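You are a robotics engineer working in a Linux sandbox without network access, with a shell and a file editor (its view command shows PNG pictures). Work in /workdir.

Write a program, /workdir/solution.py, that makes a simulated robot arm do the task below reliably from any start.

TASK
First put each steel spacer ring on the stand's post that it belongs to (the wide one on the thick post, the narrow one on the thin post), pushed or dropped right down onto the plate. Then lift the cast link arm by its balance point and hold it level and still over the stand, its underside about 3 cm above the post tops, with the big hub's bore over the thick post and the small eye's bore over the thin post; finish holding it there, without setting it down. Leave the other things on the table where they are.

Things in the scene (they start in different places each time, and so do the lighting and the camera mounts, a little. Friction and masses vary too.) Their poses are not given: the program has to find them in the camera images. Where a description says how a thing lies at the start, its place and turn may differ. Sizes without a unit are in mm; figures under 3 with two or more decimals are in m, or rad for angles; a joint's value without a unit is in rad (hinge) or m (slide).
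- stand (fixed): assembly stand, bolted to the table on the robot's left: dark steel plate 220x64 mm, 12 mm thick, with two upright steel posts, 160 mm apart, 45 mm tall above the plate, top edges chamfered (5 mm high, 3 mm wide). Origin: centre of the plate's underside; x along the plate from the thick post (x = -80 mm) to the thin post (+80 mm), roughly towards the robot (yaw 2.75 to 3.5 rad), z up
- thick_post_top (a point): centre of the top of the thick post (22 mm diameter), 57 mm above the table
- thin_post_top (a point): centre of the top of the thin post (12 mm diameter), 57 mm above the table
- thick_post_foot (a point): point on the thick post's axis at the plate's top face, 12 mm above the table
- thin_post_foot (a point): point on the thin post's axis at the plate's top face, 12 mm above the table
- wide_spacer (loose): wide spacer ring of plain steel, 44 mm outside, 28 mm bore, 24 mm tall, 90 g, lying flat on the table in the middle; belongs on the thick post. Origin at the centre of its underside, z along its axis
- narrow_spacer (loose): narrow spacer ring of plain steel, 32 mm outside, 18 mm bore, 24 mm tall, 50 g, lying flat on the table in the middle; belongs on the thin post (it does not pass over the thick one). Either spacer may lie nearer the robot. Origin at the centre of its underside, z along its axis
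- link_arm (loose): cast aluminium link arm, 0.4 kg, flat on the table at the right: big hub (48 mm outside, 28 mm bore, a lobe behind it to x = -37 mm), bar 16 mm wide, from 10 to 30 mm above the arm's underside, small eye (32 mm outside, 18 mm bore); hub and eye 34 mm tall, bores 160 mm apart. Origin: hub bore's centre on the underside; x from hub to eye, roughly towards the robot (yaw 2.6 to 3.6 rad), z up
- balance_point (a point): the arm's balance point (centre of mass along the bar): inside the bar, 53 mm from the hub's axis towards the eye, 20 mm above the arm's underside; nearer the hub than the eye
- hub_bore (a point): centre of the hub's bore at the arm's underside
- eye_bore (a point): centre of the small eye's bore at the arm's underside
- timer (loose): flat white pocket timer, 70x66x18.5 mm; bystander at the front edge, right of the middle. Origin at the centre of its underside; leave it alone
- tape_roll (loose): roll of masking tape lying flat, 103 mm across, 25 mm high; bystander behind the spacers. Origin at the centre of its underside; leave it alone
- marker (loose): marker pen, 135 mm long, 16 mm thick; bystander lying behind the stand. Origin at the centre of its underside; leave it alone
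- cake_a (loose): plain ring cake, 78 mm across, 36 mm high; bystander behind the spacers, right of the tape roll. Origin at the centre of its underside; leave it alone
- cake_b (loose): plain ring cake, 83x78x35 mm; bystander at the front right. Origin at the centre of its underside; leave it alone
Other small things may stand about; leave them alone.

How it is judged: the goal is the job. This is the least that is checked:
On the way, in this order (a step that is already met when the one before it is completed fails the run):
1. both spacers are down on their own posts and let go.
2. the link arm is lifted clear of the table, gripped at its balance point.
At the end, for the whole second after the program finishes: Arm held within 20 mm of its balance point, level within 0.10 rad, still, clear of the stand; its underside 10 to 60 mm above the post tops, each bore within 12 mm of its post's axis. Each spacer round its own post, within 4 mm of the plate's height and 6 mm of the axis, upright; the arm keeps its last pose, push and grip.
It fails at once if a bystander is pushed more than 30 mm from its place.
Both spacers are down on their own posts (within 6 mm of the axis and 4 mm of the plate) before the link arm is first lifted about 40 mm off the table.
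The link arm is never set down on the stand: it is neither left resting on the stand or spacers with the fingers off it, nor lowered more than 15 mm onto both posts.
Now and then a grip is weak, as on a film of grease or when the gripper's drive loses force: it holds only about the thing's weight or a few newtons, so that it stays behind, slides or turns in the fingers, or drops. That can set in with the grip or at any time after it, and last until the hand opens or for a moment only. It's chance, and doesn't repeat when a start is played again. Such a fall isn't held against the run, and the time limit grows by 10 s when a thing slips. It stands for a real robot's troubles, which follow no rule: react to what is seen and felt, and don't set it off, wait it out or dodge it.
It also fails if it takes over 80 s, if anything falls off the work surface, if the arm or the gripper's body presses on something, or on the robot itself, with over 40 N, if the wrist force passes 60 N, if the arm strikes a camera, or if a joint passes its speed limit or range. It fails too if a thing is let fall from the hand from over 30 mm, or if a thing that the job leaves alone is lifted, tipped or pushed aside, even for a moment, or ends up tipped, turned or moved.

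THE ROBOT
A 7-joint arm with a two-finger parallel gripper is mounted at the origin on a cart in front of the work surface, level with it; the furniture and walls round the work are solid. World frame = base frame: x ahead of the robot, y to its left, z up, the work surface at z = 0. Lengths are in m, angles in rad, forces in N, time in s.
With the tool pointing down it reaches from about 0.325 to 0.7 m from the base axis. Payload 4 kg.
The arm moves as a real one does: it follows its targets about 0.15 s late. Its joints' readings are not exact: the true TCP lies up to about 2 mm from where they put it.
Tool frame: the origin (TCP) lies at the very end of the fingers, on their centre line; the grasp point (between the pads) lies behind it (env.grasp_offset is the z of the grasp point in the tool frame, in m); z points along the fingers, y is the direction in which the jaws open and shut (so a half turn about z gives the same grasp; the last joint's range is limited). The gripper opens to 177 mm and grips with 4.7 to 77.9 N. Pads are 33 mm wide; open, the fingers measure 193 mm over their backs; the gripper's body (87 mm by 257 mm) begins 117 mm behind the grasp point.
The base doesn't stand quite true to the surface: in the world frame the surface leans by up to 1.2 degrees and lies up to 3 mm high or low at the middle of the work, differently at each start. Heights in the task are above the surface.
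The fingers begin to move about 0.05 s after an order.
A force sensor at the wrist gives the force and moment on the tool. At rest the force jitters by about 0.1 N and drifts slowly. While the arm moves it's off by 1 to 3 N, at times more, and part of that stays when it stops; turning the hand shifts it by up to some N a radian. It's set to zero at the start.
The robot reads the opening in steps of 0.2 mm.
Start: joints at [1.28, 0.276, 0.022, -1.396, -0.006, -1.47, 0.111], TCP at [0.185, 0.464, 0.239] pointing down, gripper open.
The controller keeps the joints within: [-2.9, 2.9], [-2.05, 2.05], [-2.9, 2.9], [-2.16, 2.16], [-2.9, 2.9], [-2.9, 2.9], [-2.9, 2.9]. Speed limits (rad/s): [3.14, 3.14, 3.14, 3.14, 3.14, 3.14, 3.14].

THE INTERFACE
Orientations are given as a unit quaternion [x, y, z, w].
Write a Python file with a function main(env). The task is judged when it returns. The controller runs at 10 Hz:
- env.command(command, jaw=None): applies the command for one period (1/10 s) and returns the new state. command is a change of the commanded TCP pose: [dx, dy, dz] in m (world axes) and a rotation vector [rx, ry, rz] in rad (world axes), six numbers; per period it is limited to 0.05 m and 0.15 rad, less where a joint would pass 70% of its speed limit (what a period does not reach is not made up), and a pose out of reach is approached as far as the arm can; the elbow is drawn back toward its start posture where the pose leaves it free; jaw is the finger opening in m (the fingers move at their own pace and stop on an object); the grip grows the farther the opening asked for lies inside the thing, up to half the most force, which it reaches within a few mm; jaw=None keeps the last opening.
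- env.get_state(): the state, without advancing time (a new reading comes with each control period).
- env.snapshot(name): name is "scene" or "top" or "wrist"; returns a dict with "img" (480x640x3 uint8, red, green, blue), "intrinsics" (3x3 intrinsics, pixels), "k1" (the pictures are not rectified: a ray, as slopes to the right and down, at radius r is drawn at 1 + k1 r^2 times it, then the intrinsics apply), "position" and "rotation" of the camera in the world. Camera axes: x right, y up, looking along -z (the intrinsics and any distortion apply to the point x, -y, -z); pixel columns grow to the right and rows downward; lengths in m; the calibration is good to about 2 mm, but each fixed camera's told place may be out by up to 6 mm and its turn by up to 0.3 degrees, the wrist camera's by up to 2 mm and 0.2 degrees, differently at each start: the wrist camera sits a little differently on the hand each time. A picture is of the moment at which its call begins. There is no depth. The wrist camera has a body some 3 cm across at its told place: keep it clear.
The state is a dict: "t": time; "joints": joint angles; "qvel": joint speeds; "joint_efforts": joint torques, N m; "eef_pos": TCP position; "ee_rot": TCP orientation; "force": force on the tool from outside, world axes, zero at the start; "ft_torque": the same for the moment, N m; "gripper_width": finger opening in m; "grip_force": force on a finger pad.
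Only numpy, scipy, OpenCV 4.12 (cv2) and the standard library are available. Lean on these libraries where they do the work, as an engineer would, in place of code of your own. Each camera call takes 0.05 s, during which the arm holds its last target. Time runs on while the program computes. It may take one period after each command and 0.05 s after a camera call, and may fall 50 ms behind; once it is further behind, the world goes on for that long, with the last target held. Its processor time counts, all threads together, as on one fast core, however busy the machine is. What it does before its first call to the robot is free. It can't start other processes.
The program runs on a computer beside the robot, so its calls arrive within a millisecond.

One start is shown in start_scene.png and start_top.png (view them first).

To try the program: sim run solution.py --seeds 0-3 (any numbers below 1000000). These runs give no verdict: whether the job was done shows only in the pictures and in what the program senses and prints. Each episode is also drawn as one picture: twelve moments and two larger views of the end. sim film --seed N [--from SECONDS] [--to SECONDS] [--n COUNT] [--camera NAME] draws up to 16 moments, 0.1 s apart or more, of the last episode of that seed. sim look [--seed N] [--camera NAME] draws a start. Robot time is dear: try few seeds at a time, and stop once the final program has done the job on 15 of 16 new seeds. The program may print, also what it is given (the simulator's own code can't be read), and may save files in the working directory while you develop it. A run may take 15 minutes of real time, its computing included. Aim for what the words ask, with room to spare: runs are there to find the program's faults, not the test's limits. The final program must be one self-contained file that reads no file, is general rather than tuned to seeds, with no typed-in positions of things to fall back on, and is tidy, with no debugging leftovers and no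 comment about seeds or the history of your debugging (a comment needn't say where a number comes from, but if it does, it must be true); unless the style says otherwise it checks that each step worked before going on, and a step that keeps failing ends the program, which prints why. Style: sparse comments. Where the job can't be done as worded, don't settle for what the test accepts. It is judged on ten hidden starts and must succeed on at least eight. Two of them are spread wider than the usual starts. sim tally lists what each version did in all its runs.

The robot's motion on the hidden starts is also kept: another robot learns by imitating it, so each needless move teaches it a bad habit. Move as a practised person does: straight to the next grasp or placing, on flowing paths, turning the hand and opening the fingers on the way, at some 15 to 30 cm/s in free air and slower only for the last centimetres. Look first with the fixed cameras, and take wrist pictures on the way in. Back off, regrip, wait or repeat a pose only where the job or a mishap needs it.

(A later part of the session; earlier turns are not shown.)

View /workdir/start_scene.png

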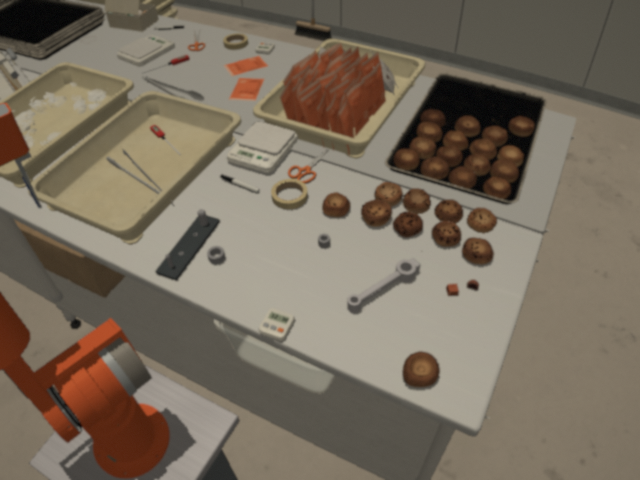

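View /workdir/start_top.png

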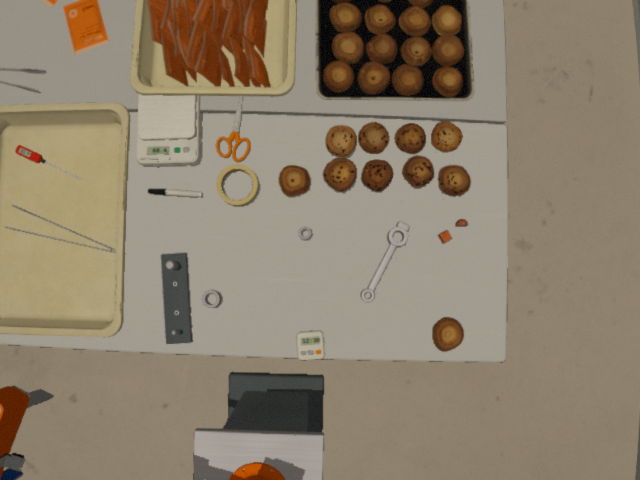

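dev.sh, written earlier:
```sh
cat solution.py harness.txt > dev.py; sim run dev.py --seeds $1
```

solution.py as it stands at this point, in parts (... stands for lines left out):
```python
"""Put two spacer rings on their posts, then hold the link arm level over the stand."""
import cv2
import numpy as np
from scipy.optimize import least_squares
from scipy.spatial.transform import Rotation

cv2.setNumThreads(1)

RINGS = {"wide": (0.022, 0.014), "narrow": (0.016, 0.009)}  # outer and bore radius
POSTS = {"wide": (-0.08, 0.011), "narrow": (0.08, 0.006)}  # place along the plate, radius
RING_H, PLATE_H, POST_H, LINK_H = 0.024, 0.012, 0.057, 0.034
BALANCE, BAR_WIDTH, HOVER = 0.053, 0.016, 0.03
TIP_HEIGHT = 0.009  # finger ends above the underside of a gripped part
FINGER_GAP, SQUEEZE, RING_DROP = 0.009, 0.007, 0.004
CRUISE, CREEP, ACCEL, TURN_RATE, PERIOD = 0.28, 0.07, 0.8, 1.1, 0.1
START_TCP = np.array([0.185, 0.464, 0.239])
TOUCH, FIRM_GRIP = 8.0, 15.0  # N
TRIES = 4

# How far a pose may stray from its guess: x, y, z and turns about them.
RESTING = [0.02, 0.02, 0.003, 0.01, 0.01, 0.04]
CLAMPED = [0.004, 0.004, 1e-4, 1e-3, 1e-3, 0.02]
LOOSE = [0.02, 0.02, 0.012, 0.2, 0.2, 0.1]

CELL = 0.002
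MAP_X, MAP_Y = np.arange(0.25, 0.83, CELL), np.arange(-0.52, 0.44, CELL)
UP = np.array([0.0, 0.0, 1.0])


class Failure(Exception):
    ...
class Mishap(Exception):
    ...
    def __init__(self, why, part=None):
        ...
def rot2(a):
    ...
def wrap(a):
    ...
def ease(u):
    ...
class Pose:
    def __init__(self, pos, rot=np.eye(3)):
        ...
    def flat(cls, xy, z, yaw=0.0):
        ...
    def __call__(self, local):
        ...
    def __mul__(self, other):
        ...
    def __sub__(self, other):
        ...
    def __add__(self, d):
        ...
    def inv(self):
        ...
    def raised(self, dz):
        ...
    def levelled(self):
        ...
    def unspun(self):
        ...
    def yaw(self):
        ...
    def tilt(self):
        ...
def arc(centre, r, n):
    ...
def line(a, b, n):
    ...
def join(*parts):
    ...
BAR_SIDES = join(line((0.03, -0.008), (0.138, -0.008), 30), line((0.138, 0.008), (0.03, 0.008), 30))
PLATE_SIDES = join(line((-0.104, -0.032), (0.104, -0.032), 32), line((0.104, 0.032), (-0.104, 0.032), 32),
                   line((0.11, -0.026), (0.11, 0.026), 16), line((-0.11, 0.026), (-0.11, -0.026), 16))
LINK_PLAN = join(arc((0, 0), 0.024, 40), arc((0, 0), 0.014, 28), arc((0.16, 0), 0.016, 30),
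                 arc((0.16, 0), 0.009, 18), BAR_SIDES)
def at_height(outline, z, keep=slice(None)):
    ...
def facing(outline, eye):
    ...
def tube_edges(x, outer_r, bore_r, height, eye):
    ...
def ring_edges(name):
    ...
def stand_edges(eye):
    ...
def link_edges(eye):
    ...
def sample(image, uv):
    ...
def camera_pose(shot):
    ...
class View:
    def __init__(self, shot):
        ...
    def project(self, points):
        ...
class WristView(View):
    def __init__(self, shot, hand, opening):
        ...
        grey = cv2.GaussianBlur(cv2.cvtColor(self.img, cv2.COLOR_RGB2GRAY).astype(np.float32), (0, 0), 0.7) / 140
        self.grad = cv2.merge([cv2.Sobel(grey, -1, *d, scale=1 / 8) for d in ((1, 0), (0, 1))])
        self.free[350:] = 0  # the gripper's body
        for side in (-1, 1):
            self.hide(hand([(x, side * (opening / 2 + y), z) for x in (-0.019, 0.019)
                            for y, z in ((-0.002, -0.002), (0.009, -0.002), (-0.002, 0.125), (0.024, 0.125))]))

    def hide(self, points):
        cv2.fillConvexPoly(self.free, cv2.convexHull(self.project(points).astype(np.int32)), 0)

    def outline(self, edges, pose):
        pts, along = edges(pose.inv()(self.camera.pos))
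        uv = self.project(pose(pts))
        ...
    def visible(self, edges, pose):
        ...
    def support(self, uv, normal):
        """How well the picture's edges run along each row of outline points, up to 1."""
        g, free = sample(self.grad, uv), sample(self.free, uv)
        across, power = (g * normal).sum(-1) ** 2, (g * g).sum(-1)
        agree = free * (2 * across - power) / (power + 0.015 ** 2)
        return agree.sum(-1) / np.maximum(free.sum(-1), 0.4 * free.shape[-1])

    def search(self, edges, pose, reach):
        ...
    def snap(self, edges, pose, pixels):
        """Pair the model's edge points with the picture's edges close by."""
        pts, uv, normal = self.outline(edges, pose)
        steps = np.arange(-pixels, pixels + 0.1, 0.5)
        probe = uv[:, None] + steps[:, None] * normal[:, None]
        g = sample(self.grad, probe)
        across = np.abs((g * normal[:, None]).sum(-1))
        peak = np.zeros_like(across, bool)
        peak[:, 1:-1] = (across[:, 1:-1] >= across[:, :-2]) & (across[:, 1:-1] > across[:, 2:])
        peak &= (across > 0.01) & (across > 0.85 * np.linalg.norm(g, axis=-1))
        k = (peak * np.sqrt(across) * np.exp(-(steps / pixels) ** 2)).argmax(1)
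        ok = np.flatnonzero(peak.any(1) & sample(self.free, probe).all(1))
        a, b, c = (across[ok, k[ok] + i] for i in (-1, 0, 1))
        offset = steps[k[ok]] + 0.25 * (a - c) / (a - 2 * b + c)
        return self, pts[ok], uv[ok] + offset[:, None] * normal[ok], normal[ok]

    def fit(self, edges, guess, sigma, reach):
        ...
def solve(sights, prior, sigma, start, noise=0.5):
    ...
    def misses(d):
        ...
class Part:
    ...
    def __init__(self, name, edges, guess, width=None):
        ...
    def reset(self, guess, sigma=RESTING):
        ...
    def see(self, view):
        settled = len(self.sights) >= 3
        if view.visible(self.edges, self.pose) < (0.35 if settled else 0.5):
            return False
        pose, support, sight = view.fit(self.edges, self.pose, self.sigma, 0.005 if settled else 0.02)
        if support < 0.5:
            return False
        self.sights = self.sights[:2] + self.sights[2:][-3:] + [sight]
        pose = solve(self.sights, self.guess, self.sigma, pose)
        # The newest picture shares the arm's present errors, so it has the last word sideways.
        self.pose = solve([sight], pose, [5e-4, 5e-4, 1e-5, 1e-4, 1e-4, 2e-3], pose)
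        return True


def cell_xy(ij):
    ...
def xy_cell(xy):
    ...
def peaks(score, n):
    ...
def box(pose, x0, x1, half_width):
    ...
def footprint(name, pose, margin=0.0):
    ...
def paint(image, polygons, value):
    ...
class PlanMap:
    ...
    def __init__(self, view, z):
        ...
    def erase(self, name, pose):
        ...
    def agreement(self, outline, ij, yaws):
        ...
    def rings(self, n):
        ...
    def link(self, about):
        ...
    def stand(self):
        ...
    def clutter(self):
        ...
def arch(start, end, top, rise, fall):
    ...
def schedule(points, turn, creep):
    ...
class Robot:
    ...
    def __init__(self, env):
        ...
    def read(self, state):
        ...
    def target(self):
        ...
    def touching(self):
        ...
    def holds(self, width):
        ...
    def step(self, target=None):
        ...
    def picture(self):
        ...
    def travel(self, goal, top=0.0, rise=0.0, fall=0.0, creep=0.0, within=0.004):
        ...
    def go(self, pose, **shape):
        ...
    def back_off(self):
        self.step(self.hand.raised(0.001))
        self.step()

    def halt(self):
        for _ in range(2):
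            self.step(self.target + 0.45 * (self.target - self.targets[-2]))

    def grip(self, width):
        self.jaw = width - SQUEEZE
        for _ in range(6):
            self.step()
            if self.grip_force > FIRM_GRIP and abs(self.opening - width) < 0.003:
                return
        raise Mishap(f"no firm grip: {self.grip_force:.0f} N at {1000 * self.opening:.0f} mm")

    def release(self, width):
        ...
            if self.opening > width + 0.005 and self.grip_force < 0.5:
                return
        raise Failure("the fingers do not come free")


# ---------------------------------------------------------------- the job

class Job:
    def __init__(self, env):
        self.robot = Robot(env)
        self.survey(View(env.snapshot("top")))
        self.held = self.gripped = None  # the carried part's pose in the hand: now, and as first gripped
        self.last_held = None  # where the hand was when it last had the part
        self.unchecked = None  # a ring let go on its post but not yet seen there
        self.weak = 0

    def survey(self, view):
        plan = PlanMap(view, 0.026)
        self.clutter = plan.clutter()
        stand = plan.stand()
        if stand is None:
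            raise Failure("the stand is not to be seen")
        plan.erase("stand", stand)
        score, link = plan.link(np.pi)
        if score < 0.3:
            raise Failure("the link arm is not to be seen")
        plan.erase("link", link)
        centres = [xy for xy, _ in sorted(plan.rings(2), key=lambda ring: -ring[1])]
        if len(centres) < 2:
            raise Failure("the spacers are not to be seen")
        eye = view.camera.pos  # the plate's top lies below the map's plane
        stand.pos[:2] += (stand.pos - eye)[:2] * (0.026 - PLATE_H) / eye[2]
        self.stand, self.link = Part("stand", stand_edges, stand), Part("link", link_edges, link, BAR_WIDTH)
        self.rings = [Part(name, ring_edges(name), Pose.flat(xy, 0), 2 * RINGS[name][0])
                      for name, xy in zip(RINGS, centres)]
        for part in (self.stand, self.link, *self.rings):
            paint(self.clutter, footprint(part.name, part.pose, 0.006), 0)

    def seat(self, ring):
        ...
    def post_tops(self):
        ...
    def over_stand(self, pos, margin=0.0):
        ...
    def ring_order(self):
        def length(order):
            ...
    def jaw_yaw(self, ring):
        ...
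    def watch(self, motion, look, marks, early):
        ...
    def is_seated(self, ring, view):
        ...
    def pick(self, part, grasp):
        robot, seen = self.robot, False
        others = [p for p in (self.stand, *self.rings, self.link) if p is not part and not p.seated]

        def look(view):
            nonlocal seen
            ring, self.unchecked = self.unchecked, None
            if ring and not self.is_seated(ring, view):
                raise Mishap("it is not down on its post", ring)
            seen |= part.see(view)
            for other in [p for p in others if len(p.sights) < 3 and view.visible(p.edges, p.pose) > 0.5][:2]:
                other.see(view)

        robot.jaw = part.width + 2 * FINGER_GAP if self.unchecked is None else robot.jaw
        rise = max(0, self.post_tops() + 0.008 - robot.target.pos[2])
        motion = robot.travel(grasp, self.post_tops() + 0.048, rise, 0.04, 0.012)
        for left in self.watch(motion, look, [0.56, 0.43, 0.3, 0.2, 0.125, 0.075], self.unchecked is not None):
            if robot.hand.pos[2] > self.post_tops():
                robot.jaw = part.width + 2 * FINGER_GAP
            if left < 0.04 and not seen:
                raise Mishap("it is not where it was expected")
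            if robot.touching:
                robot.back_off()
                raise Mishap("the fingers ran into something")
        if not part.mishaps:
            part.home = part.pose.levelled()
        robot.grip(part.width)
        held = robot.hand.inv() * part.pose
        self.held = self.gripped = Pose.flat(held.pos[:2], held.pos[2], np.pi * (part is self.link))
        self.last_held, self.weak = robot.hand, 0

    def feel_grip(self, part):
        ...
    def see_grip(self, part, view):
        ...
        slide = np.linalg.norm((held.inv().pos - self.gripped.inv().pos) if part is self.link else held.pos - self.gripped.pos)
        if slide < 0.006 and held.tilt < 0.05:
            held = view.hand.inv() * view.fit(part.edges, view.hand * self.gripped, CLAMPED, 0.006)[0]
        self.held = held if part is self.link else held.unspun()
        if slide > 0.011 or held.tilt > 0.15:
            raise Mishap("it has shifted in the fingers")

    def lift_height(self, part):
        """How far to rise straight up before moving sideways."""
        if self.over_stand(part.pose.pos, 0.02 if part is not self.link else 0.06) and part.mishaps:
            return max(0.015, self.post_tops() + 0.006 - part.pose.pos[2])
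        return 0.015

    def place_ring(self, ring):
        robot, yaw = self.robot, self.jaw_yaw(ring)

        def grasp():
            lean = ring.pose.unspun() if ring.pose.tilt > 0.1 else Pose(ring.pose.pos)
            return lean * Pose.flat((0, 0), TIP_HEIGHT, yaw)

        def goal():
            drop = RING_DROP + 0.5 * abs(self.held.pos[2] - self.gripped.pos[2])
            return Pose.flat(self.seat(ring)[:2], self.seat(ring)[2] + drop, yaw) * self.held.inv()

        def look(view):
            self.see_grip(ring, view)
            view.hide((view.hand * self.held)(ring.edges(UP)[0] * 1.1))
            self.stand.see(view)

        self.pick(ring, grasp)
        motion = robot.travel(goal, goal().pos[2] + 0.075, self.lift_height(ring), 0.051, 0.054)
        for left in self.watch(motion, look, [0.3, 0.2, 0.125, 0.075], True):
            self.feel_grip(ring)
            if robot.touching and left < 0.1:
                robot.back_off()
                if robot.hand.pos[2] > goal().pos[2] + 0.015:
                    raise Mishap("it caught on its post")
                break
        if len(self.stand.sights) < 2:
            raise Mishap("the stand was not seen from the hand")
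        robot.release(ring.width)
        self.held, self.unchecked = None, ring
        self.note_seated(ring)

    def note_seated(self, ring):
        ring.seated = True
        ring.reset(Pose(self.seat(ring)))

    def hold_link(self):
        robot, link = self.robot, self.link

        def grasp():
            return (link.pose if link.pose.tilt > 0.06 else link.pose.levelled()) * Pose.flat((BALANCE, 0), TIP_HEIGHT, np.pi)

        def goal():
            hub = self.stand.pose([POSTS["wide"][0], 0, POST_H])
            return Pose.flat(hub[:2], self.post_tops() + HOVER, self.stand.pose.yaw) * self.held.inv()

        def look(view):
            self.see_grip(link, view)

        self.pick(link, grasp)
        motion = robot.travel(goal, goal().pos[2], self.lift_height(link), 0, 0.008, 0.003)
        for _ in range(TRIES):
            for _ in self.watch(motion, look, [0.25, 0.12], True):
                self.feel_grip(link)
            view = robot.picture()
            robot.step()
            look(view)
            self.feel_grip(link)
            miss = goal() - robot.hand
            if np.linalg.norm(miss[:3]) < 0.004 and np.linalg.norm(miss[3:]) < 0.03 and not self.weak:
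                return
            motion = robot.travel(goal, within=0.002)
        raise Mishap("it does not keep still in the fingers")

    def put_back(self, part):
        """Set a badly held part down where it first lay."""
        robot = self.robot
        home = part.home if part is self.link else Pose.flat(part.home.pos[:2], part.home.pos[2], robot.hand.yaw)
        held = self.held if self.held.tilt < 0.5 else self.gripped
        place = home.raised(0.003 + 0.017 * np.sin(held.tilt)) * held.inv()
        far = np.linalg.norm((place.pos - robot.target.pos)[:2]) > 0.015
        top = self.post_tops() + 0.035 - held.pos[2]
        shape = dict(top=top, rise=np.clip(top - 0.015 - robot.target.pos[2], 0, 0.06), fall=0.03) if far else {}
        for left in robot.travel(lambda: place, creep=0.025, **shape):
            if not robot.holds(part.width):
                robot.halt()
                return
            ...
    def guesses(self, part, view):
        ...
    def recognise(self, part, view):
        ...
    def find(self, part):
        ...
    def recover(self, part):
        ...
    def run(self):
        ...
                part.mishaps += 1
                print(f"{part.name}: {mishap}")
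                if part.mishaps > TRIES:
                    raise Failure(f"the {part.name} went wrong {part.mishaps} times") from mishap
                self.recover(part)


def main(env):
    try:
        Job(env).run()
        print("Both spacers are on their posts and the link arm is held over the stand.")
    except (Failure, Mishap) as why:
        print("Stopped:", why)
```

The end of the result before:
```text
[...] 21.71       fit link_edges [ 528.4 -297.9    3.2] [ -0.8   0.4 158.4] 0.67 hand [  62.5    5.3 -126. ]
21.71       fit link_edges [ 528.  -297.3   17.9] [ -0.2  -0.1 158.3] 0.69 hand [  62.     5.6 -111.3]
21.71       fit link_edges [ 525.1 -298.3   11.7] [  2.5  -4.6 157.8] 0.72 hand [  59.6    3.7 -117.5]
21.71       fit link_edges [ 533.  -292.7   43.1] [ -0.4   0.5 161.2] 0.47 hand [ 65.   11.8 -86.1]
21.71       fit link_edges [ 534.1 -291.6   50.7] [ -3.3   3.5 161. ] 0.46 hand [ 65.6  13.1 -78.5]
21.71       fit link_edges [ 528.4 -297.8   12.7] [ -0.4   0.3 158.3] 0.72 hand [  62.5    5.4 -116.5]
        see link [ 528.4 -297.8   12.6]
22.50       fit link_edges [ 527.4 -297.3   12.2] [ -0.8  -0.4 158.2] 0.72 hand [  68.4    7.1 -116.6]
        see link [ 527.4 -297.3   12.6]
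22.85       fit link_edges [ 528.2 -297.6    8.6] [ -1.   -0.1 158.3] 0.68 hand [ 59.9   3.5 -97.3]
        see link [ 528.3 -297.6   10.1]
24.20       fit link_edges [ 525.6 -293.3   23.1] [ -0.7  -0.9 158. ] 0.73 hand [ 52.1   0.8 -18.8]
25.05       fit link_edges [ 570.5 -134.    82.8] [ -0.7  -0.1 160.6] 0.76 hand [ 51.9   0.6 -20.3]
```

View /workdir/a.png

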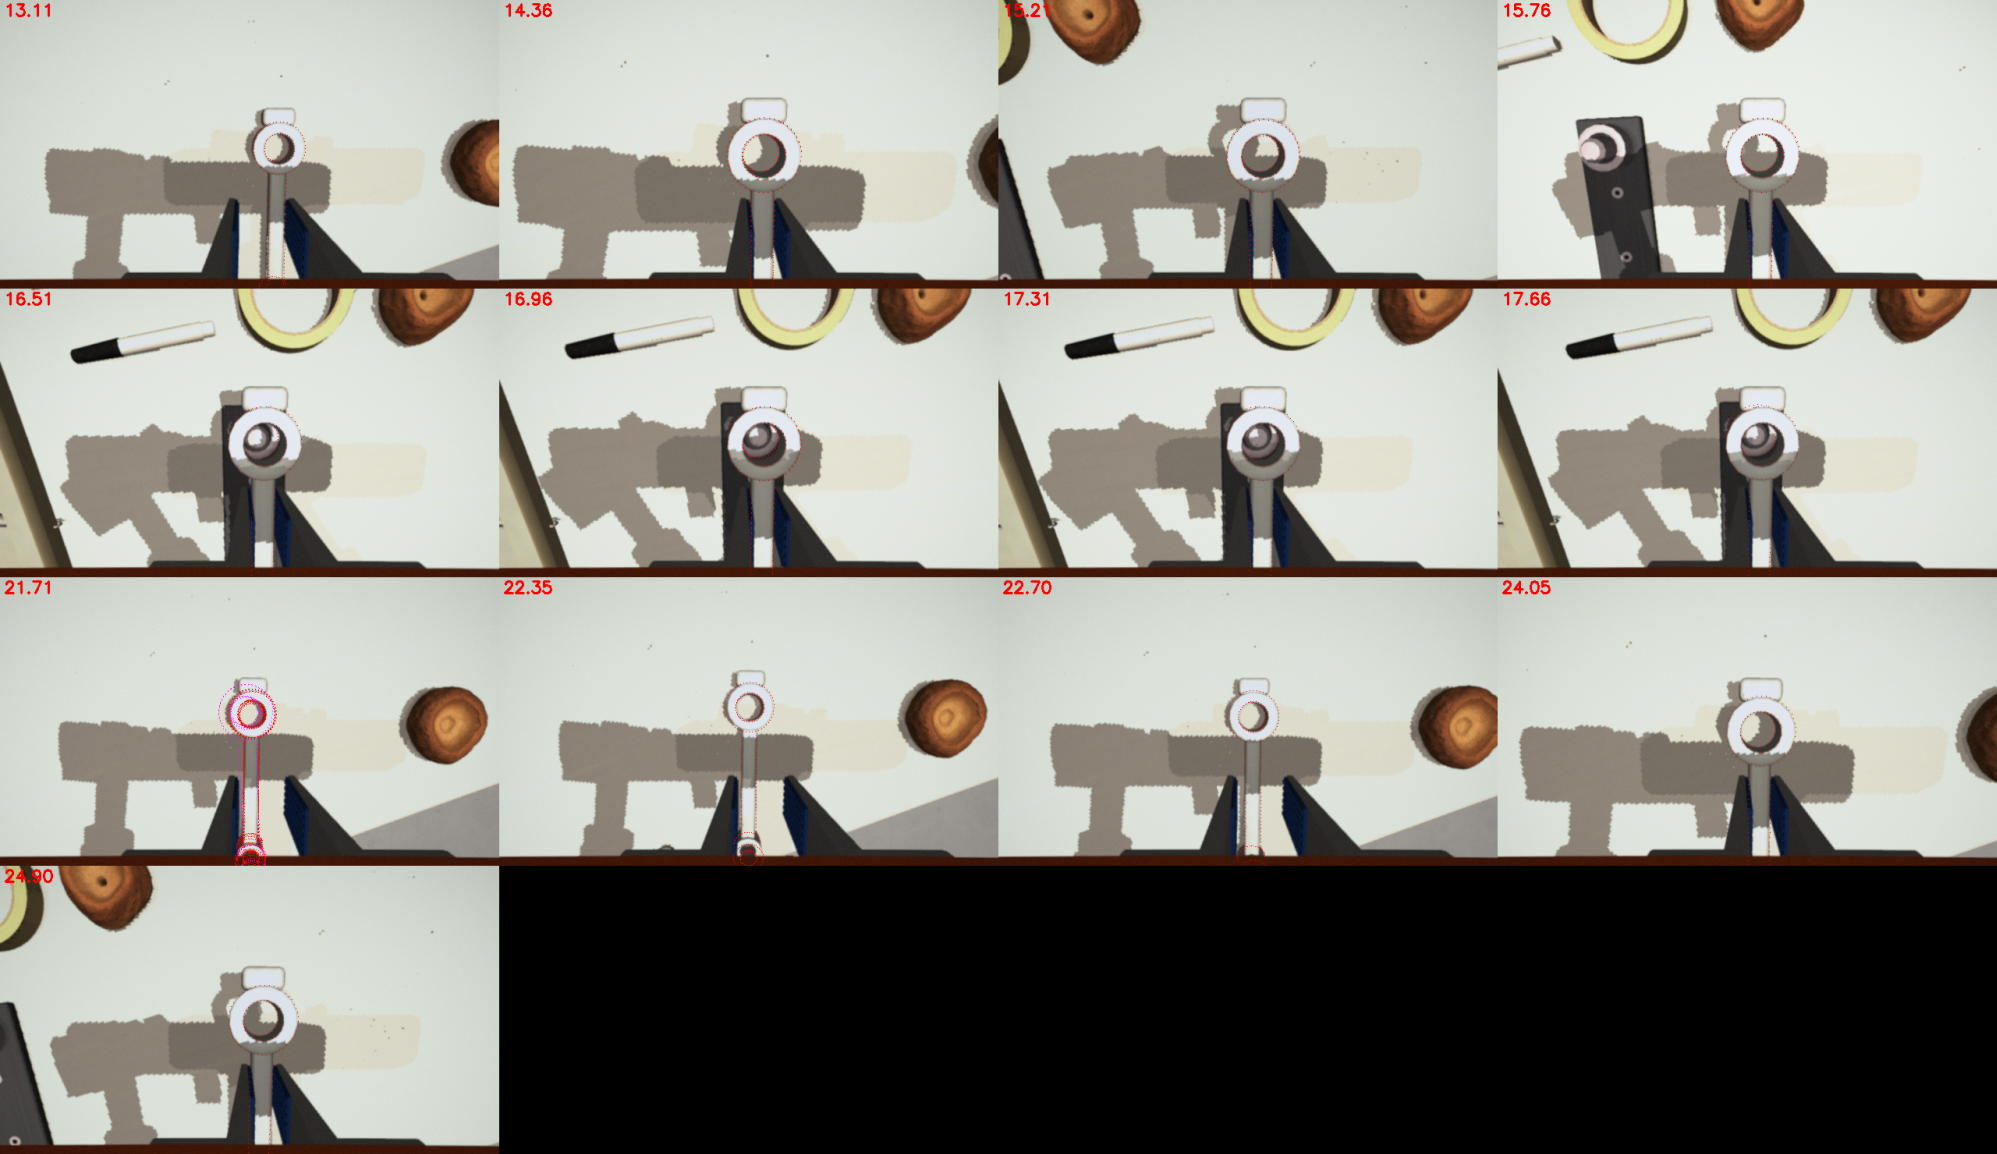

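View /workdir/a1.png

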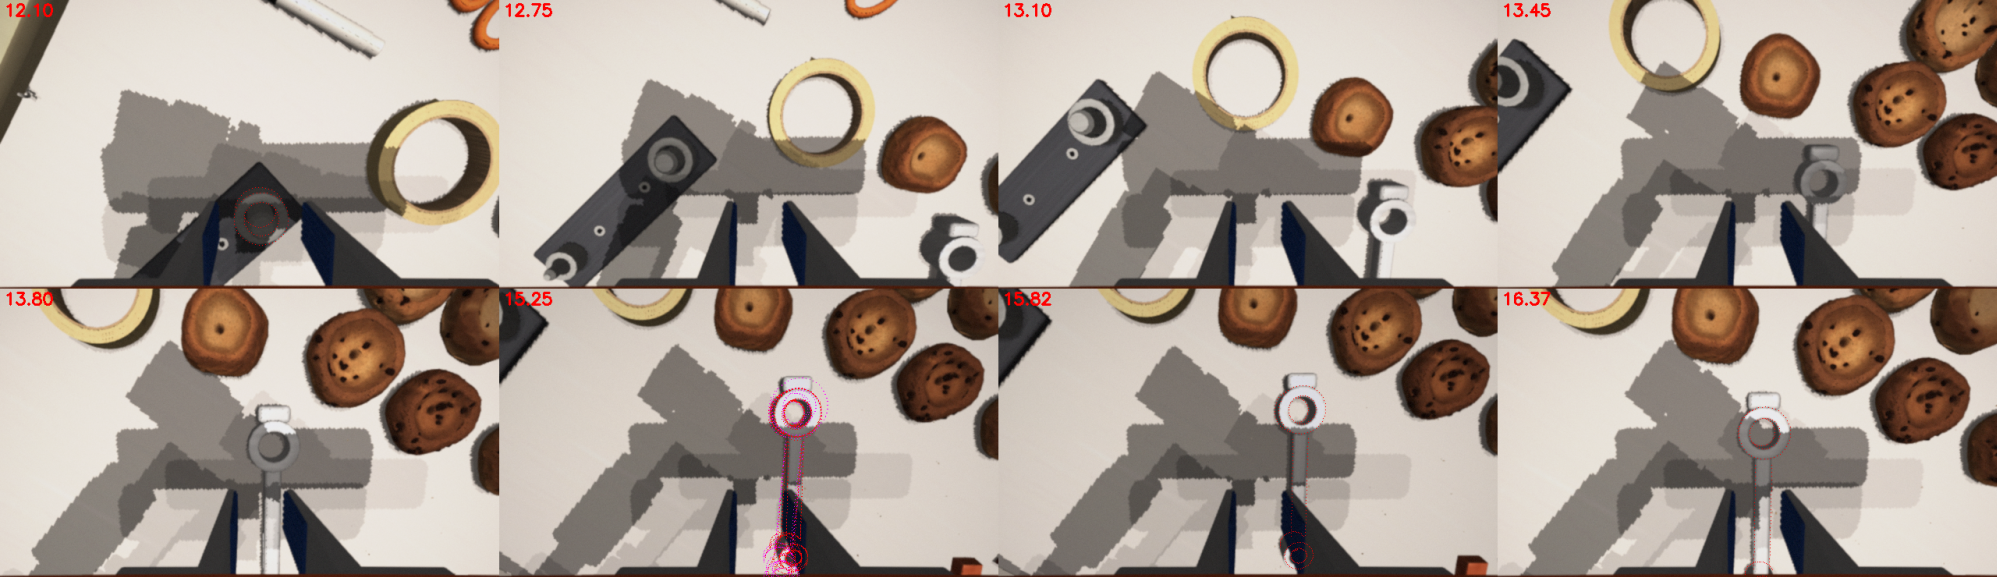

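```bash
cd /workdir; cat > t6.py <<'E'
import solution,pickle,copy,sys
from solution import *
np.set_printoptions(precision=1,suppress=True,linewidth=200)
D=[]
for r in (4,5,6,7,8,9,10,11):
    L=pickle.load(open(f'd/r{r}.pk','rb'));mount=None;g=0;z0=None
    for e in L:
        if e[0]=='cmd':
            if e[3]['grip_force']>30 and g<1: n=len(D) and D[-1][1]+1
            g=e[3]['grip_force'];w=e[3]['gripper_width']
        if e[0]=='shot' and e[1]=='wrist':
            s=e[3];h=Pose(s['eef_pos'],Rotation.from_quat(s['ee_rot']).as_matrix()*[1,-1,-1])
            if mount is None: mount=camera_pose(e[2]).inv()*h
            if g>30 and not (r==9 and s['t']>22):
                v=WristView(e[2],camera_pose(e[2])*mount,w);v.camera=mount.inv();v.hand=Pose([0,0,0])
                D.append(('link' if w<.02 else 'narrow' if w<.035 else 'wide',n,v))
snap0=WristView.snap
import inspect,textwrap
src=textwrap.dedent(inspect.getsource(snap0)).replace("np.abs((g * normal[:, None]).sum(-1))","np.maximum((g * normal[:, None]).sum(-1),0)")
exec(src,solution.__dict__);snap1=solution.snap
def mk(b,foot,bar,pol):
    def flip(p): return p[0],-p[1]
    def tube(x,ro,ri,h,eye):
        o,i=arc((x,0),ro,48),arc((x,0),ri,36);through=i[0]+(eye[:2]-i[0])*h/eye[2]
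        P=[at_height(arc((x,0),ro-b,48),h-.0004),flip(at_height(arc((x,0),ri+b,36),h-.0004))]
        if foot>0:P+=[flip(at_height(o,.001,facing(o,eye)))]
        if foot>1:P+=[at_height(i,.001,np.hypot(*(through-(x,0)).T)<ri)]
        return join(*P)
    return {'link':lambda eye:join(tube(0,.024,.014,.034,eye),*([at_height(BAR_SIDES,.029)] if bar else [])),**{k:(lambda eye,k=k:tube(0,*RINGS[k],.024,eye)) for k in RINGS}}
for pol,b,foot,bar in ((0,0,2,1),(1,0,2,1),(1,.0003,2,1),(1,.0006,2,1),(1,.0003,1,1),(1,.0006,1,0),(1,.0006,2,0)):
    WristView.snap=snap1 if pol else snap0;E=mk(b,foot,bar,pol);print(pol,b,foot,bar)
    for name in E:
        R=[]
        for k,n,v in D:
            if k!=name: continue
            p,sc,_=v.fit(E[k],Pose.flat((.053*(k=='link'),0),-.009,np.pi*(k=='link')),[.01,.003,.012,.003,.2,.003],.008)
            R.append([n,p.pos[0]*1e3,p.pos[2]*1e3+9,np.degrees(np.arcsin(p.rot[0,2])),sc*100])
        R=np.array(R);dev=np.vstack([R[R[:,0]==n]-R[R[:,0]==n][0] for n in set(R[:,0])])
        print('  ',name,len(R),'mean',R[:,2:].mean(0),'sd',R[:,2:].std(0),'min',R[:,2:].min(0),'max',R[:,2:].max(0),'maxdev',abs(dev).max(0)[1:4])
cv2.imwrite('a.png',np.vstack([np.hstack([cv2.resize(v.img[110:300,270:410,::-1],None,fx=3,fy=3,interpolation=cv2.INTER_CUBIC) for k,n,v in [d for d in D if d[0]=='link'][j:j+16:4]]) for j in (0,19)]))
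E
python3 t6.py
```

View /workdir/a.png

```text
0 0 2 1
   link 35 mean [-1.1  0.3 78.9] sd [2.4 1.2 5. ] min [-4.9 -3.4 68.2] max [ 2.7  2.2 86.7] maxdev [2.3 6.3 2.4]
   wide 31 mean [-1.2  0.2 85.4] sd [1.2 0.6 5.7] min [-4.4 -1.4 68.3] max [ 0.9  1.  92.8] maxdev [0.4 1.3 0.6]
   narrow 31 mean [-2.5 -0.1 81.8] sd [1.4 0.7 6. ] min [-5.8 -1.3 68.7] max [-0.4  0.7 90.2] maxdev [0.8 4.5 0.8]
1 0 2 1
   link 35 mean [-7.  -0.2 79.3] sd [2.7 1.7 5.2] min [-16.6  -5.1  67. ] max [-0.6  1.9 88. ] maxdev [2.4 8.  4.1]
   wide 31 mean [-0.2 -0.3 84.3] sd [1.2 0.6 5.6] min [-2.7 -1.6 68.3] max [ 2.   0.5 92.5] maxdev [0.3 0.9 0.3]
   narrow 31 mean [-1.  -0.5 80.8] sd [1.4 0.8 6. ] min [-5.  -1.8 68.2] max [ 1.3  1.3 89.1] maxdev [0.3 3.9 1.3]
1 0.0003 2 1
   link 35 mean [-4.8  0.  82.6] sd [2.6 1.5 5.9] min [-13.1  -4.3  68.5] max [ 1.1  1.7 91.2] maxdev [2.3 5.1 4.1]
   wide 31 mean [-1.   0.5 87.1] sd [1.2 0.7 5.1] min [-3.4 -1.  71.2] max [ 1.1  1.4 92.6] maxdev [0.2 0.7 0.3]
   narrow 31 mean [-1.9  0.3 85.3] sd [1.3 0.8 5.7] min [-5.7 -1.  71.6] max [-0.1  1.8 92.4] maxdev [0.3 3.5 0.9]
1 0.0006 2 1
   link 35 mean [-4.4  0.1 85.9] sd [2.6 1.5 7.6] min [-10.5  -4.5  66. ] max [ 1.2  1.6 93.5] maxdev [2.5 4.1 4.3]
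   wide 31 mean [-2.   1.3 85.9] sd [1.2 0.7 5. ] min [-4.6 -0.3 72.1] max [-0.1  2.3 94.5] maxdev [0.2 0.7 0.4]
   narrow 31 mean [-3.4  1.1 85. ] sd [1.4 0.9 5.9] min [-7.1 -0.2 69.8] max [-1.6  4.  92.9] maxdev [1.8 4.  2.4]
1 0.0003 1 1
   link 35 mean [-4.7 -0.3 82.8] sd [2.6 4.2 7.1] min [-12.7  -3.9  65.2] max [ 0.3 11.9 92.5] maxdev [ 6.6  4.4 11.8]
   wide 31 mean [-1.2  0.4 86.3] sd [1.1 0.8 5.2] min [-3.4 -1.  71.5] max [ 1.1  1.5 93.2] maxdev [0.3 0.8 0.6]
   narrow 31 mean [-1.8  0.3 84.5] sd [1.3 0.8 5.5] min [-5.8 -1.1 72.5] max [ 0.5  1.3 91.2] maxdev [0.7 3.6 1.1]
1 0.0006 1 0
   link 35 mean [-4.2 -1.8 85.9] sd [2.6 2.1 9.6] min [-10.4  -3.6  57.3] max [ 1.1  2.4 95.8] maxdev [3.2 3.3 5.6]
   wide 31 mean [-2.3  1.1 84.9] sd [1.2 0.8 5. ] min [-4.7 -0.4 72. ] max [-0.3  2.2 92.5] maxdev [0.2 0.8 0.5]
   narrow 31 mean [-3.5  0.9 84.2] sd [1.2 0.7 5.6] min [-7.4 -0.5 71.3] max [-2.2  1.7 92.2] maxdev [0.5 4.  1.2]
1 0.0006 2 0
   link 35 mean [-4.4  0.1 85.9] sd [2.6 1.5 7.8] min [-10.5  -4.3  65.4] max [ 1.2  1.6 93.5] maxdev [2.4 4.  4.3]
   wide 31 mean [-2.   1.3 85.9] sd [1.2 0.7 5. ] min [-4.6 -0.3 72.1] max [-0.1  2.3 94.5] maxdev [0.2 0.7 0.4]
   narrow 31 mean [-3.4  1.1 85. ] sd [1.4 0.9 5.9] min [-7.1 -0.2 69.8] max [-1.6  4.  92.9] maxdev [1.8 4.  2.4]
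```

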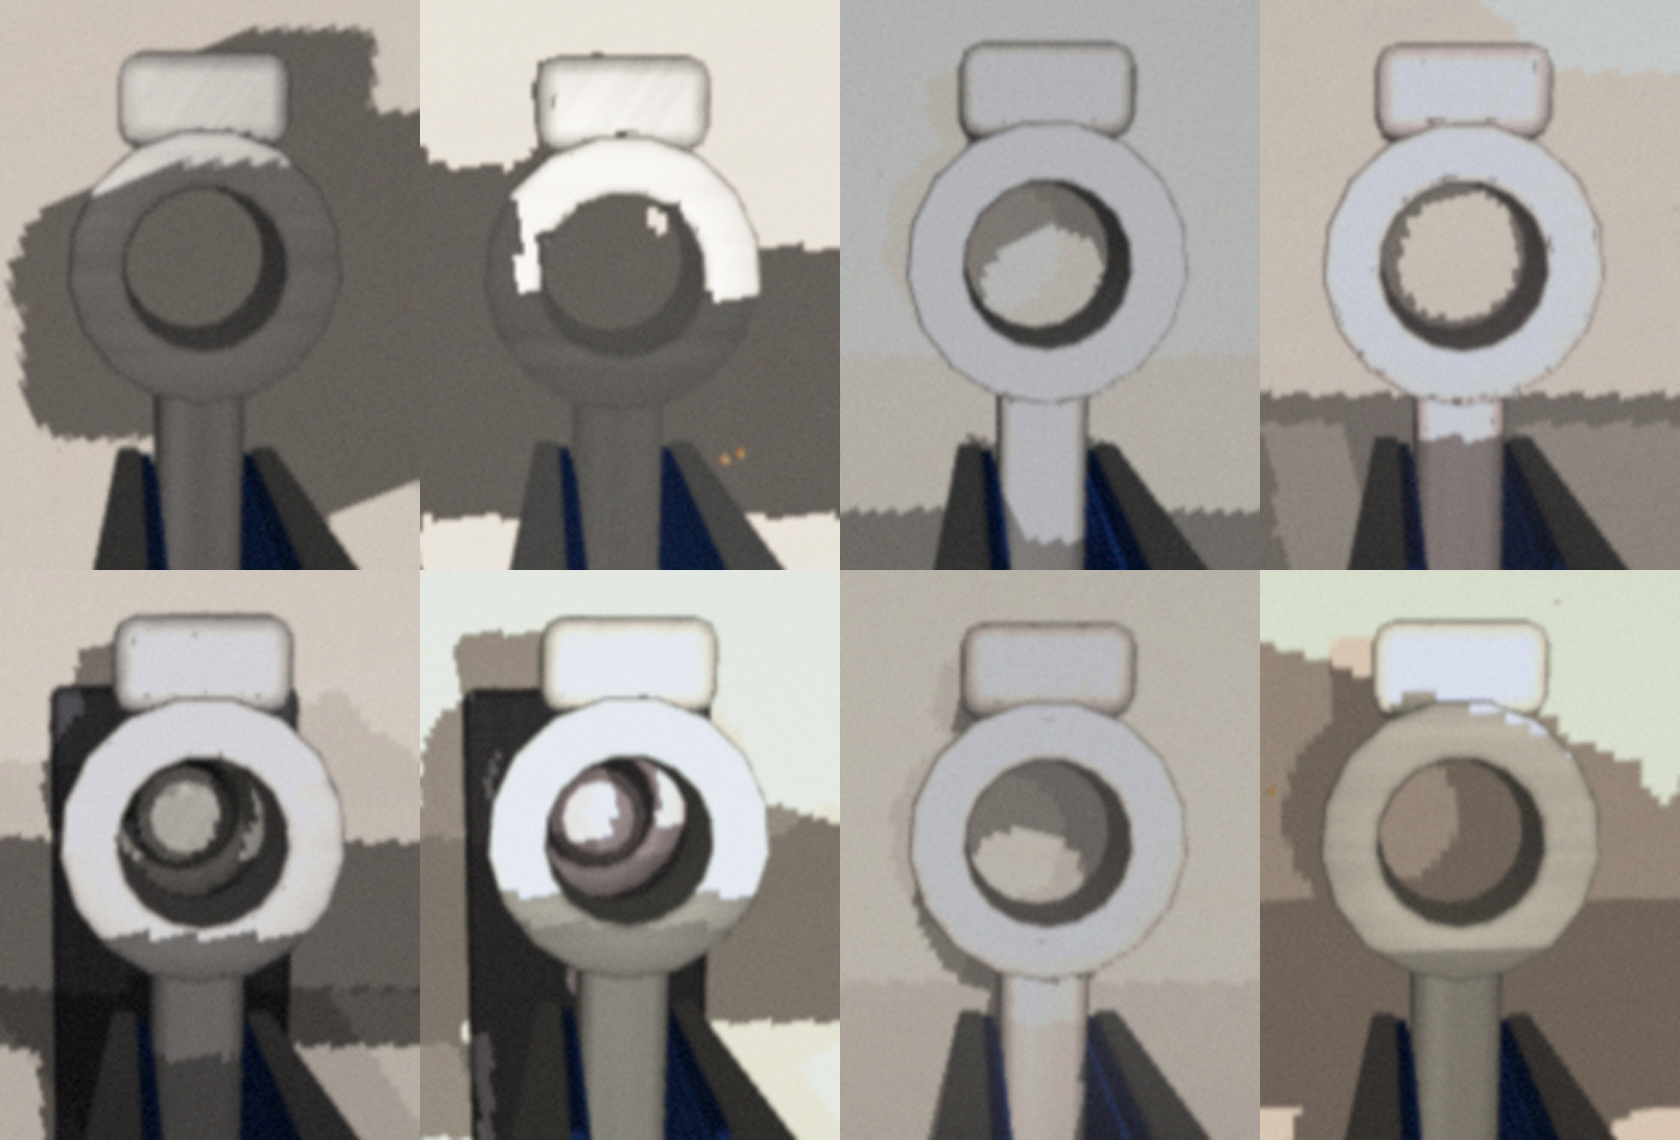

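```bash
cd /workdir; python3 - <<'E'
s=open('solution.py').read()
def rep(a,b):
    global s
    assert s.count(a)==1,a
    s=s.replace(a,b)
def between(a,b,new):
    global s
    i=s.index(a);j=s.index(b,i);s=s[:i]+new+s[j:]
rep("CLAMPED = [0.004, 0.004, 1e-4, 1e-3, 1e-3, 0.02]\n","""FLAT = [0.02, 0.02, 0.001, 0.01, 0.01, 0.1]
CLAMPED = [0.004, 0.004, 1e-4, 1e-3, 1e-3, 0.003]
SLIPPING = [0.01, 0.003, 0.012, 0.003, 0.2, 0.003]  # in the hand's frame
""")
rep("import cv2\n","import copy\n\nimport cv2\n")
rep('''    def hide(self, points):''','''    def from_hand(self):
        view = copy.copy(self)
        view.camera = self.hand.inv() * self.camera
        return view

    def hide(self, points):''')
rep('''        if view.visible(self.edges, self.pose) < (0.35 if settled else 0.5):
''','''        if view.visible(self.edges, self.pose) < (0.3 if settled or self.name == "link" else 0.5):
''')
rep("np.maximum(free.sum(-1), 0.4 * free.shape[-1])","np.maximum(free.sum(-1), 0.35 * free.shape[-1])")
rep('''class Job:
''','''class Grip:
    """A carried part's pose in the hand, followed in the wrist pictures."""

    def __init__(self, part, view):
        self.part, self.first_view = part, view
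        pos = view.hand.inv()(part.pose.pos)
        self.held = self.gripped = Pose.flat(pos[:2], pos[2], np.pi * (part.name == "link"))
        self.hand = view.hand  # where the hand last had the part
        self.skew = None  # a single picture's bias in depth and lean
        self.weak = 0  # periods in a row with little grip force

    def fit(self, view, sigma):
        return view.from_hand().fit(self.part.edges, self.held, sigma, 0.008)[:2]

    def feel(self, robot):
        if not robot.holds(self.part.width):
            raise Mishap("it slipped out of the fingers")
        self.hand = robot.hand
        self.weak = self.weak + 1 if robot.grip_force < FIRM_GRIP else 0
        if self.skew is None:
            pose, support = self.fit(self.first_view, CLAMPED)
            if support > 0.4:
                self.held = self.gripped = pose
            self.skew = np.clip(self.fit(self.first_view, SLIPPING)[0] - self.held, -0.03, 0.03)

    def see(self, view):
        """A small slip is allowed for; a large one needs a new grip."""
        pose, support = self.fit(view, CLAMPED)
        if support > 0.55 and abs(pose.pos[0] - self.held.pos[0]) < 0.0008:
            return
        pose, support = self.fit(view, SLIPPING)
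        if support < 0.4:
            raise Mishap("it has shifted in the fingers")
        self.held = pose + -self.skew
        self.held = self.fit(view, CLAMPED)[0]
        under_pads = self.gripped.inv()([0, 0, 0.01])
        if np.linalg.norm(self.held(under_pads) - (0, 0, 0.01)) > 0.009 or self.held.tilt > 0.15:
            raise Mishap("it has shifted in the fingers")


class Job:
''')
between("        self.held = self.gripped = None  #","    def survey",'''        self.grip = None
        self.unchecked = None  # a ring let go on its post but not yet seen there

''')
between("        held = robot.hand.inv() * part.pose\n","    def lift_height",'''        self.grip = Grip(part, robot.picture())

''')
rep("        robot.grip(part.width)","        robot.close(part.width)")
rep("    def grip(self, width):","    def close(self, width):")
between("        def goal():\n            drop","    def note_seated",'''        def goal():
            drop = RING_DROP + 0.3 * abs(grip.held.pos[2] - grip.gripped.pos[2])
            return Pose.flat(self.seat(ring)[:2], self.seat(ring)[2] + drop, yaw) * grip.held.inv()

        def look(view):
            grip.see(view)
            view.hide((view.hand * grip.held)(ring.edges(UP)[0] * 1.1))
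            self.stand.see(view)

        self.pick(ring, grasp)
        grip = self.grip
        motion = robot.travel(goal, goal().pos[2] + 0.075, self.lift_height(ring), 0.051, 0.054)
        for left in self.watch(motion, look, [0.3, 0.2, 0.125, 0.075], True):
            if left < 0.04 and not robot.holds(ring.width):
                robot.halt()  # it is already round its post and falls into place
                break
            grip.feel(robot)
            # Once well on the way, a weakly held ring is as near its post as a place to put it down.
            if grip.weak >= 2 and np.linalg.norm(robot.hand.pos - ring.pose.pos) < 0.04:
                raise Mishap("the grip went weak")
            if robot.touching and left < 0.1:
                robot.back_off()
                if robot.hand.pos[2] > goal().pos[2] + 0.015:
                    raise Mishap("it caught on its post")
                break
        robot.release(ring.width)
        self.grip, self.unchecked = None, ring
        self.note_seated(ring)

''')
between("            return Pose.flat(hub[:2]","def main(env)",'''            return Pose.flat(hub[:2], self.post_tops() + HOVER, self.stand.pose.yaw) * grip.held.inv()

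        def feel():
            grip.feel(robot)
            if grip.weak >= 2:
                raise Mishap("the grip went weak")

        self.pick(link, grasp)
        grip = self.grip
        motion = robot.travel(goal, goal().pos[2], self.lift_height(link), 0, 0.008, 0.003)
        for _ in range(TRIES):
            for _ in self.watch(motion, grip.see, [0.3, 0.15], True):
                feel()
            view = robot.picture()
            robot.step()
            feel()
            grip.see(view)
            miss = goal() - robot.hand
            if np.linalg.norm(miss[:3]) < 0.004 and np.linalg.norm(miss[3:]) < 0.02 and not grip.weak:
                return
            motion = robot.travel(goal, within=0.002)
        raise Mishap("it does not keep still in the fingers")

    def put_back(self, grip):
        """Set a badly held part down where it first lay."""
        robot, part = self.robot, grip.part
        home = part.home if part is self.link else Pose.flat(part.home.pos[:2], part.home.pos[2], robot.hand.yaw)
        held = grip.held if grip.held.tilt < 0.5 else grip.gripped
        place = home.raised(0.003 + 0.017 * np.sin(held.tilt)) * held.inv()
        far = np.linalg.norm((place.pos - robot.target.pos)[:2]) > 0.015
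        top = self.post_tops() + 0.03 - held.pos[2]
        shape = dict(top=top, rise=np.clip(top - 0.015 - robot.target.pos[2], 0, 0.06), fall=0.03) if far else {}
        for left in robot.travel(lambda: place, creep=0.025, **shape):
            if not robot.holds(part.width):
                robot.halt()
                return
            grip.hand = robot.hand
            if robot.touching and left < 0.1:
                robot.back_off()
                break
        robot.release(part.width)

    def ground(self, xy):
        known = np.array([self.stand.pose.pos] + [p.home.pos for p in (self.link, *self.rings) if p.sights or p.mishaps])
        return np.average(known[:, 2], weights=1 / (((known[:, :2] - xy) ** 2).sum(1) + 1e-3))

    def guesses(self, part, view):
        """Where a lost part may be, likeliest first, each with how far its pose may stray."""
        yield part.home, FLAT
        level = self.ground(view.hand.pos[:2])
        if part is self.link:
            yield self.stand.pose * Pose([POSTS["wide"][0], 0, PLATE_H + RING_H]), FLAT
            for z in (0, 0.02, 0.04) if self.over_stand(view.hand.pos, 0.15) else (0,):
                pose = PlanMap(view, level + z + 0.032).link(view.hand.yaw + np.pi)[1]
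                if pose and z == 0:
                    yield pose.raised(self.ground(pose.pos[:2])), FLAT
                if pose:
                    yield pose.raised(level + z), LOOSE
            return
        yield from ((Pose(self.seat(ring)), FLAT) for ring in self.rings if ring is not part and not ring.seated)
        plan = PlanMap(view, level + 0.027)
        plan.erase("link", self.link.pose)
        spots = [Pose.flat(xy, self.ground(xy) + PLATE_H * self.over_stand(np.r_[xy, 0])) for xy, _ in plan.rings(5)]
        yield from ((spot, sigma) for sigma in (FLAT, LOOSE) for spot in spots)

    def recognise(self, part, view):
        """The part's pose in a wrist picture and how far it may stray, or None."""
        best, most = None, 0.48
        for guess, sigma in self.guesses(part, view):
            if view.visible(part.edges, guess) < 0.3:
                continue
            pose, support, _ = view.fit(part.edges, guess, sigma, 0.016)
            support -= 0.07 * (sigma is LOOSE)
            taken = any(r is not part and r.sights and np.linalg.norm(r.pose.pos - pose.pos) < 0.02 for r in self.rings)
            if support > most and pose.pos[2] > self.ground(pose.pos[:2]) - 0.008 and not taken:
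                best, most = (pose, sigma), support
            if most > 0.65:
                break
        return best

    def find(self, part, last):
        """Look for a part lost with the hand at `last`, from ever higher up."""
        robot = self.robot
        part.seated = False
        viewpoints = [(0.13, 0.06), (0.2, 0.11), (0.3, 0.05)]  # height, and distance back towards the base
        if last.pos[2] < self.post_tops() or self.over_stand(last.pos) and part is not self.link:
            viewpoints.insert(0, (max(0.085, robot.target.pos[2]), 0))
        for height, back in viewpoints:
            spot = Pose.flat(last.pos[:2], height, robot.target.yaw) * Pose([-back, 0, 0])
            spot.pos[:2] *= np.clip(np.hypot(*spot.pos[:2]), 0.35, 0.76 - height / 2) / np.hypot(*spot.pos[:2])
            robot.go(spot, rise=max(0, self.post_tops() + 0.01 - robot.target.pos[2]), within=0.015)
            view = robot.picture()
            if part is not self.link and self.is_seated(part, view):
                return self.note_seated(part)
            found = self.recognise(part, view)
            if found:
                part.reset(*found)
                part.see(view)
                return
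        raise Failure(f"the {part.name} is nowhere to be seen lying flat")

    def recover(self, part):
        robot, grip, self.grip = self.robot, self.grip, None
        robot.halt()
        if grip and robot.holds(part.width):
            self.put_back(grip)
        robot.jaw = part.width + 2 * FINGER_GAP
        self.find(part, grip.hand if grip else part.pose * Pose([BALANCE * (part is self.link), 0, 0]))

    def run(self):
        order = self.ring_order()
        while True:
            part = next((ring for ring in order if not ring.seated), self.link)
            try:
                if part is self.link:
                    return self.hold_link()
                self.place_ring(part)
            except Mishap as mishap:
                part = mishap.part or part
                part.mishaps += 1
                print(f"{part.name}: {mishap}")
                if part.mishaps > TRIES:
                    raise Failure(f"the {part.name} went wrong {part.mishaps} times") from mishap
                self.recover(part)


''')
rep("        self.pick(ring, grasp)\n","        self.pick(ring, grasp)\n")
open('solution.py','w').write(s)
h=open('harness.txt').read()
h=h.replace("h=self.hand.inv()*r[0]","h=self.hand.inv()*r[0] if self.camera.pos[0]>.1 else r[0]; cam=self.camera.pos if self.camera.pos[0]>.1 else self.hand(self.camera.pos)").replace("self.K,self.camera.pos)","self.K,cam)")
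h=h.replace("    #HOOK\n",'''    if os.path.exists('/workdir/drop'):
        rng=np.random.default_rng(int.from_bytes(os.urandom(4),'big')); cfg=eval(open('/workdir/drop').read())
        plan={k:rng.uniform(*v) for k,v in cfg.items()}; st={'n':0}
        def hook(jaw):
            j=JOB[0] if JOB else None
            if st['n']>0: st['n']-=1; return st['w']
            if j and j.grip and j.grip.part.name in plan:
                p=j.grip.part; a=p.home([.053*(p.name=='link'),0,0])[:2]; b=(j.stand.pose([-.027,0,0]) if p.name=='link' else j.seat(p))[:2]
                if 1-np.linalg.norm(j.robot.hand.pos[:2]-b)/np.linalg.norm(a-b)>plan[p.name]:
                    print('INJECT',p.name,'%.2f'%plan.pop(p.name),'t %.1f'%env.get_state()['t']); st['n']=1; st['w']=j.robot.opening+.0012; return st['w']
            return jaw
        E.hook=hook
''')
open('harness.txt','w').write(h)
E
echo "dict(wide=(.1,.95),narrow=(.1,.95),link=(.1,.7))" > drop; sh dev.sh 10-13 | grep -v drawn
```

```text
seed 10: ran (28.98 s, 0.73 s of it while the program computed)
  peaks (forces smoothed over 0.04 s; joint_speed as a share of its limit): {'wrist_N': 10.04, 'joint_speed': 0.29}
  printed:
    narrow: the grip went weak
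    INJECT narrow 0.20 t 7.5
    narrow: it slipped out of the fingers
    INJECT wide 0.91 t 17.2
    INJECT link 0.51 t 22.8
    link: the grip went weak
    Both spacers are on their posts and the link arm is held over the stand.
    /workdir/d/r14.pk t 27.6 grip 39 w 0.0158 [ 0.7  0.6 -3.6]
seed 11: ran (25.9 s, 0.55 s of it while the program computed)
  peaks (forces smoothed over 0.04 s; joint_speed as a share of its limit): {'wrist_N': 18.0, 'joint_speed': 0.34}
  printed:
    INJECT wide 0.13 t 4.3
    wide: it slipped out of the fingers
    INJECT narrow 0.21 t 13.1
    narrow: it slipped out of the fingers
    narrow: no firm grip: 39 N at 43 mm
    narrow: no firm grip: 39 N at 42 mm
    narrow: no firm grip: 39 N at 43 mm
    narrow: no firm grip: 39 N at 43 mm
    Stopped: the narrow went wrong 5 times
    /workdir/d/r15.pk t 24.6 grip 39 w 0.0432 [-1.2  1.3  6.3]
seed 12: ran (25.52 s, 0.27 s of it while the program computed)
  peaks (forces smoothed over 0.04 s; joint_speed as a share of its limit): {'wrist_N': 8.98, 'joint_speed': 0.24}
  printed:
    wide: the grip went weak
    INJECT wide 0.89 t 7.4
    INJECT narrow 0.67 t 13.1
    INJECT link 0.24 t 19.2
    link: the grip went weak
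    Both spacers are on their posts and the link arm is held over the stand.
    /workdir/d/r13.pk t 24.2 grip 39 w 0.0158 [-0.   1.1 -5.2]
seed 13: ran (23.72 s, 0.27 s of it while the program computed)
  peaks (forces smoothed over 0.04 s; joint_speed as a share of its limit): {'wrist_N': 7.97, 'joint_speed': 0.31}
  printed:
    INJECT narrow 0.66 t 6.0
    INJECT wide 0.90 t 11.4
    INJECT link 0.17 t 17.1
    link: the grip went weak
    Both spacers are on their posts and the link arm is held over the stand.
    /workdir/d/r12.pk t 22.4 grip 39 w 0.0158 [ 1.1  1.5 -4.5]
4 run
```

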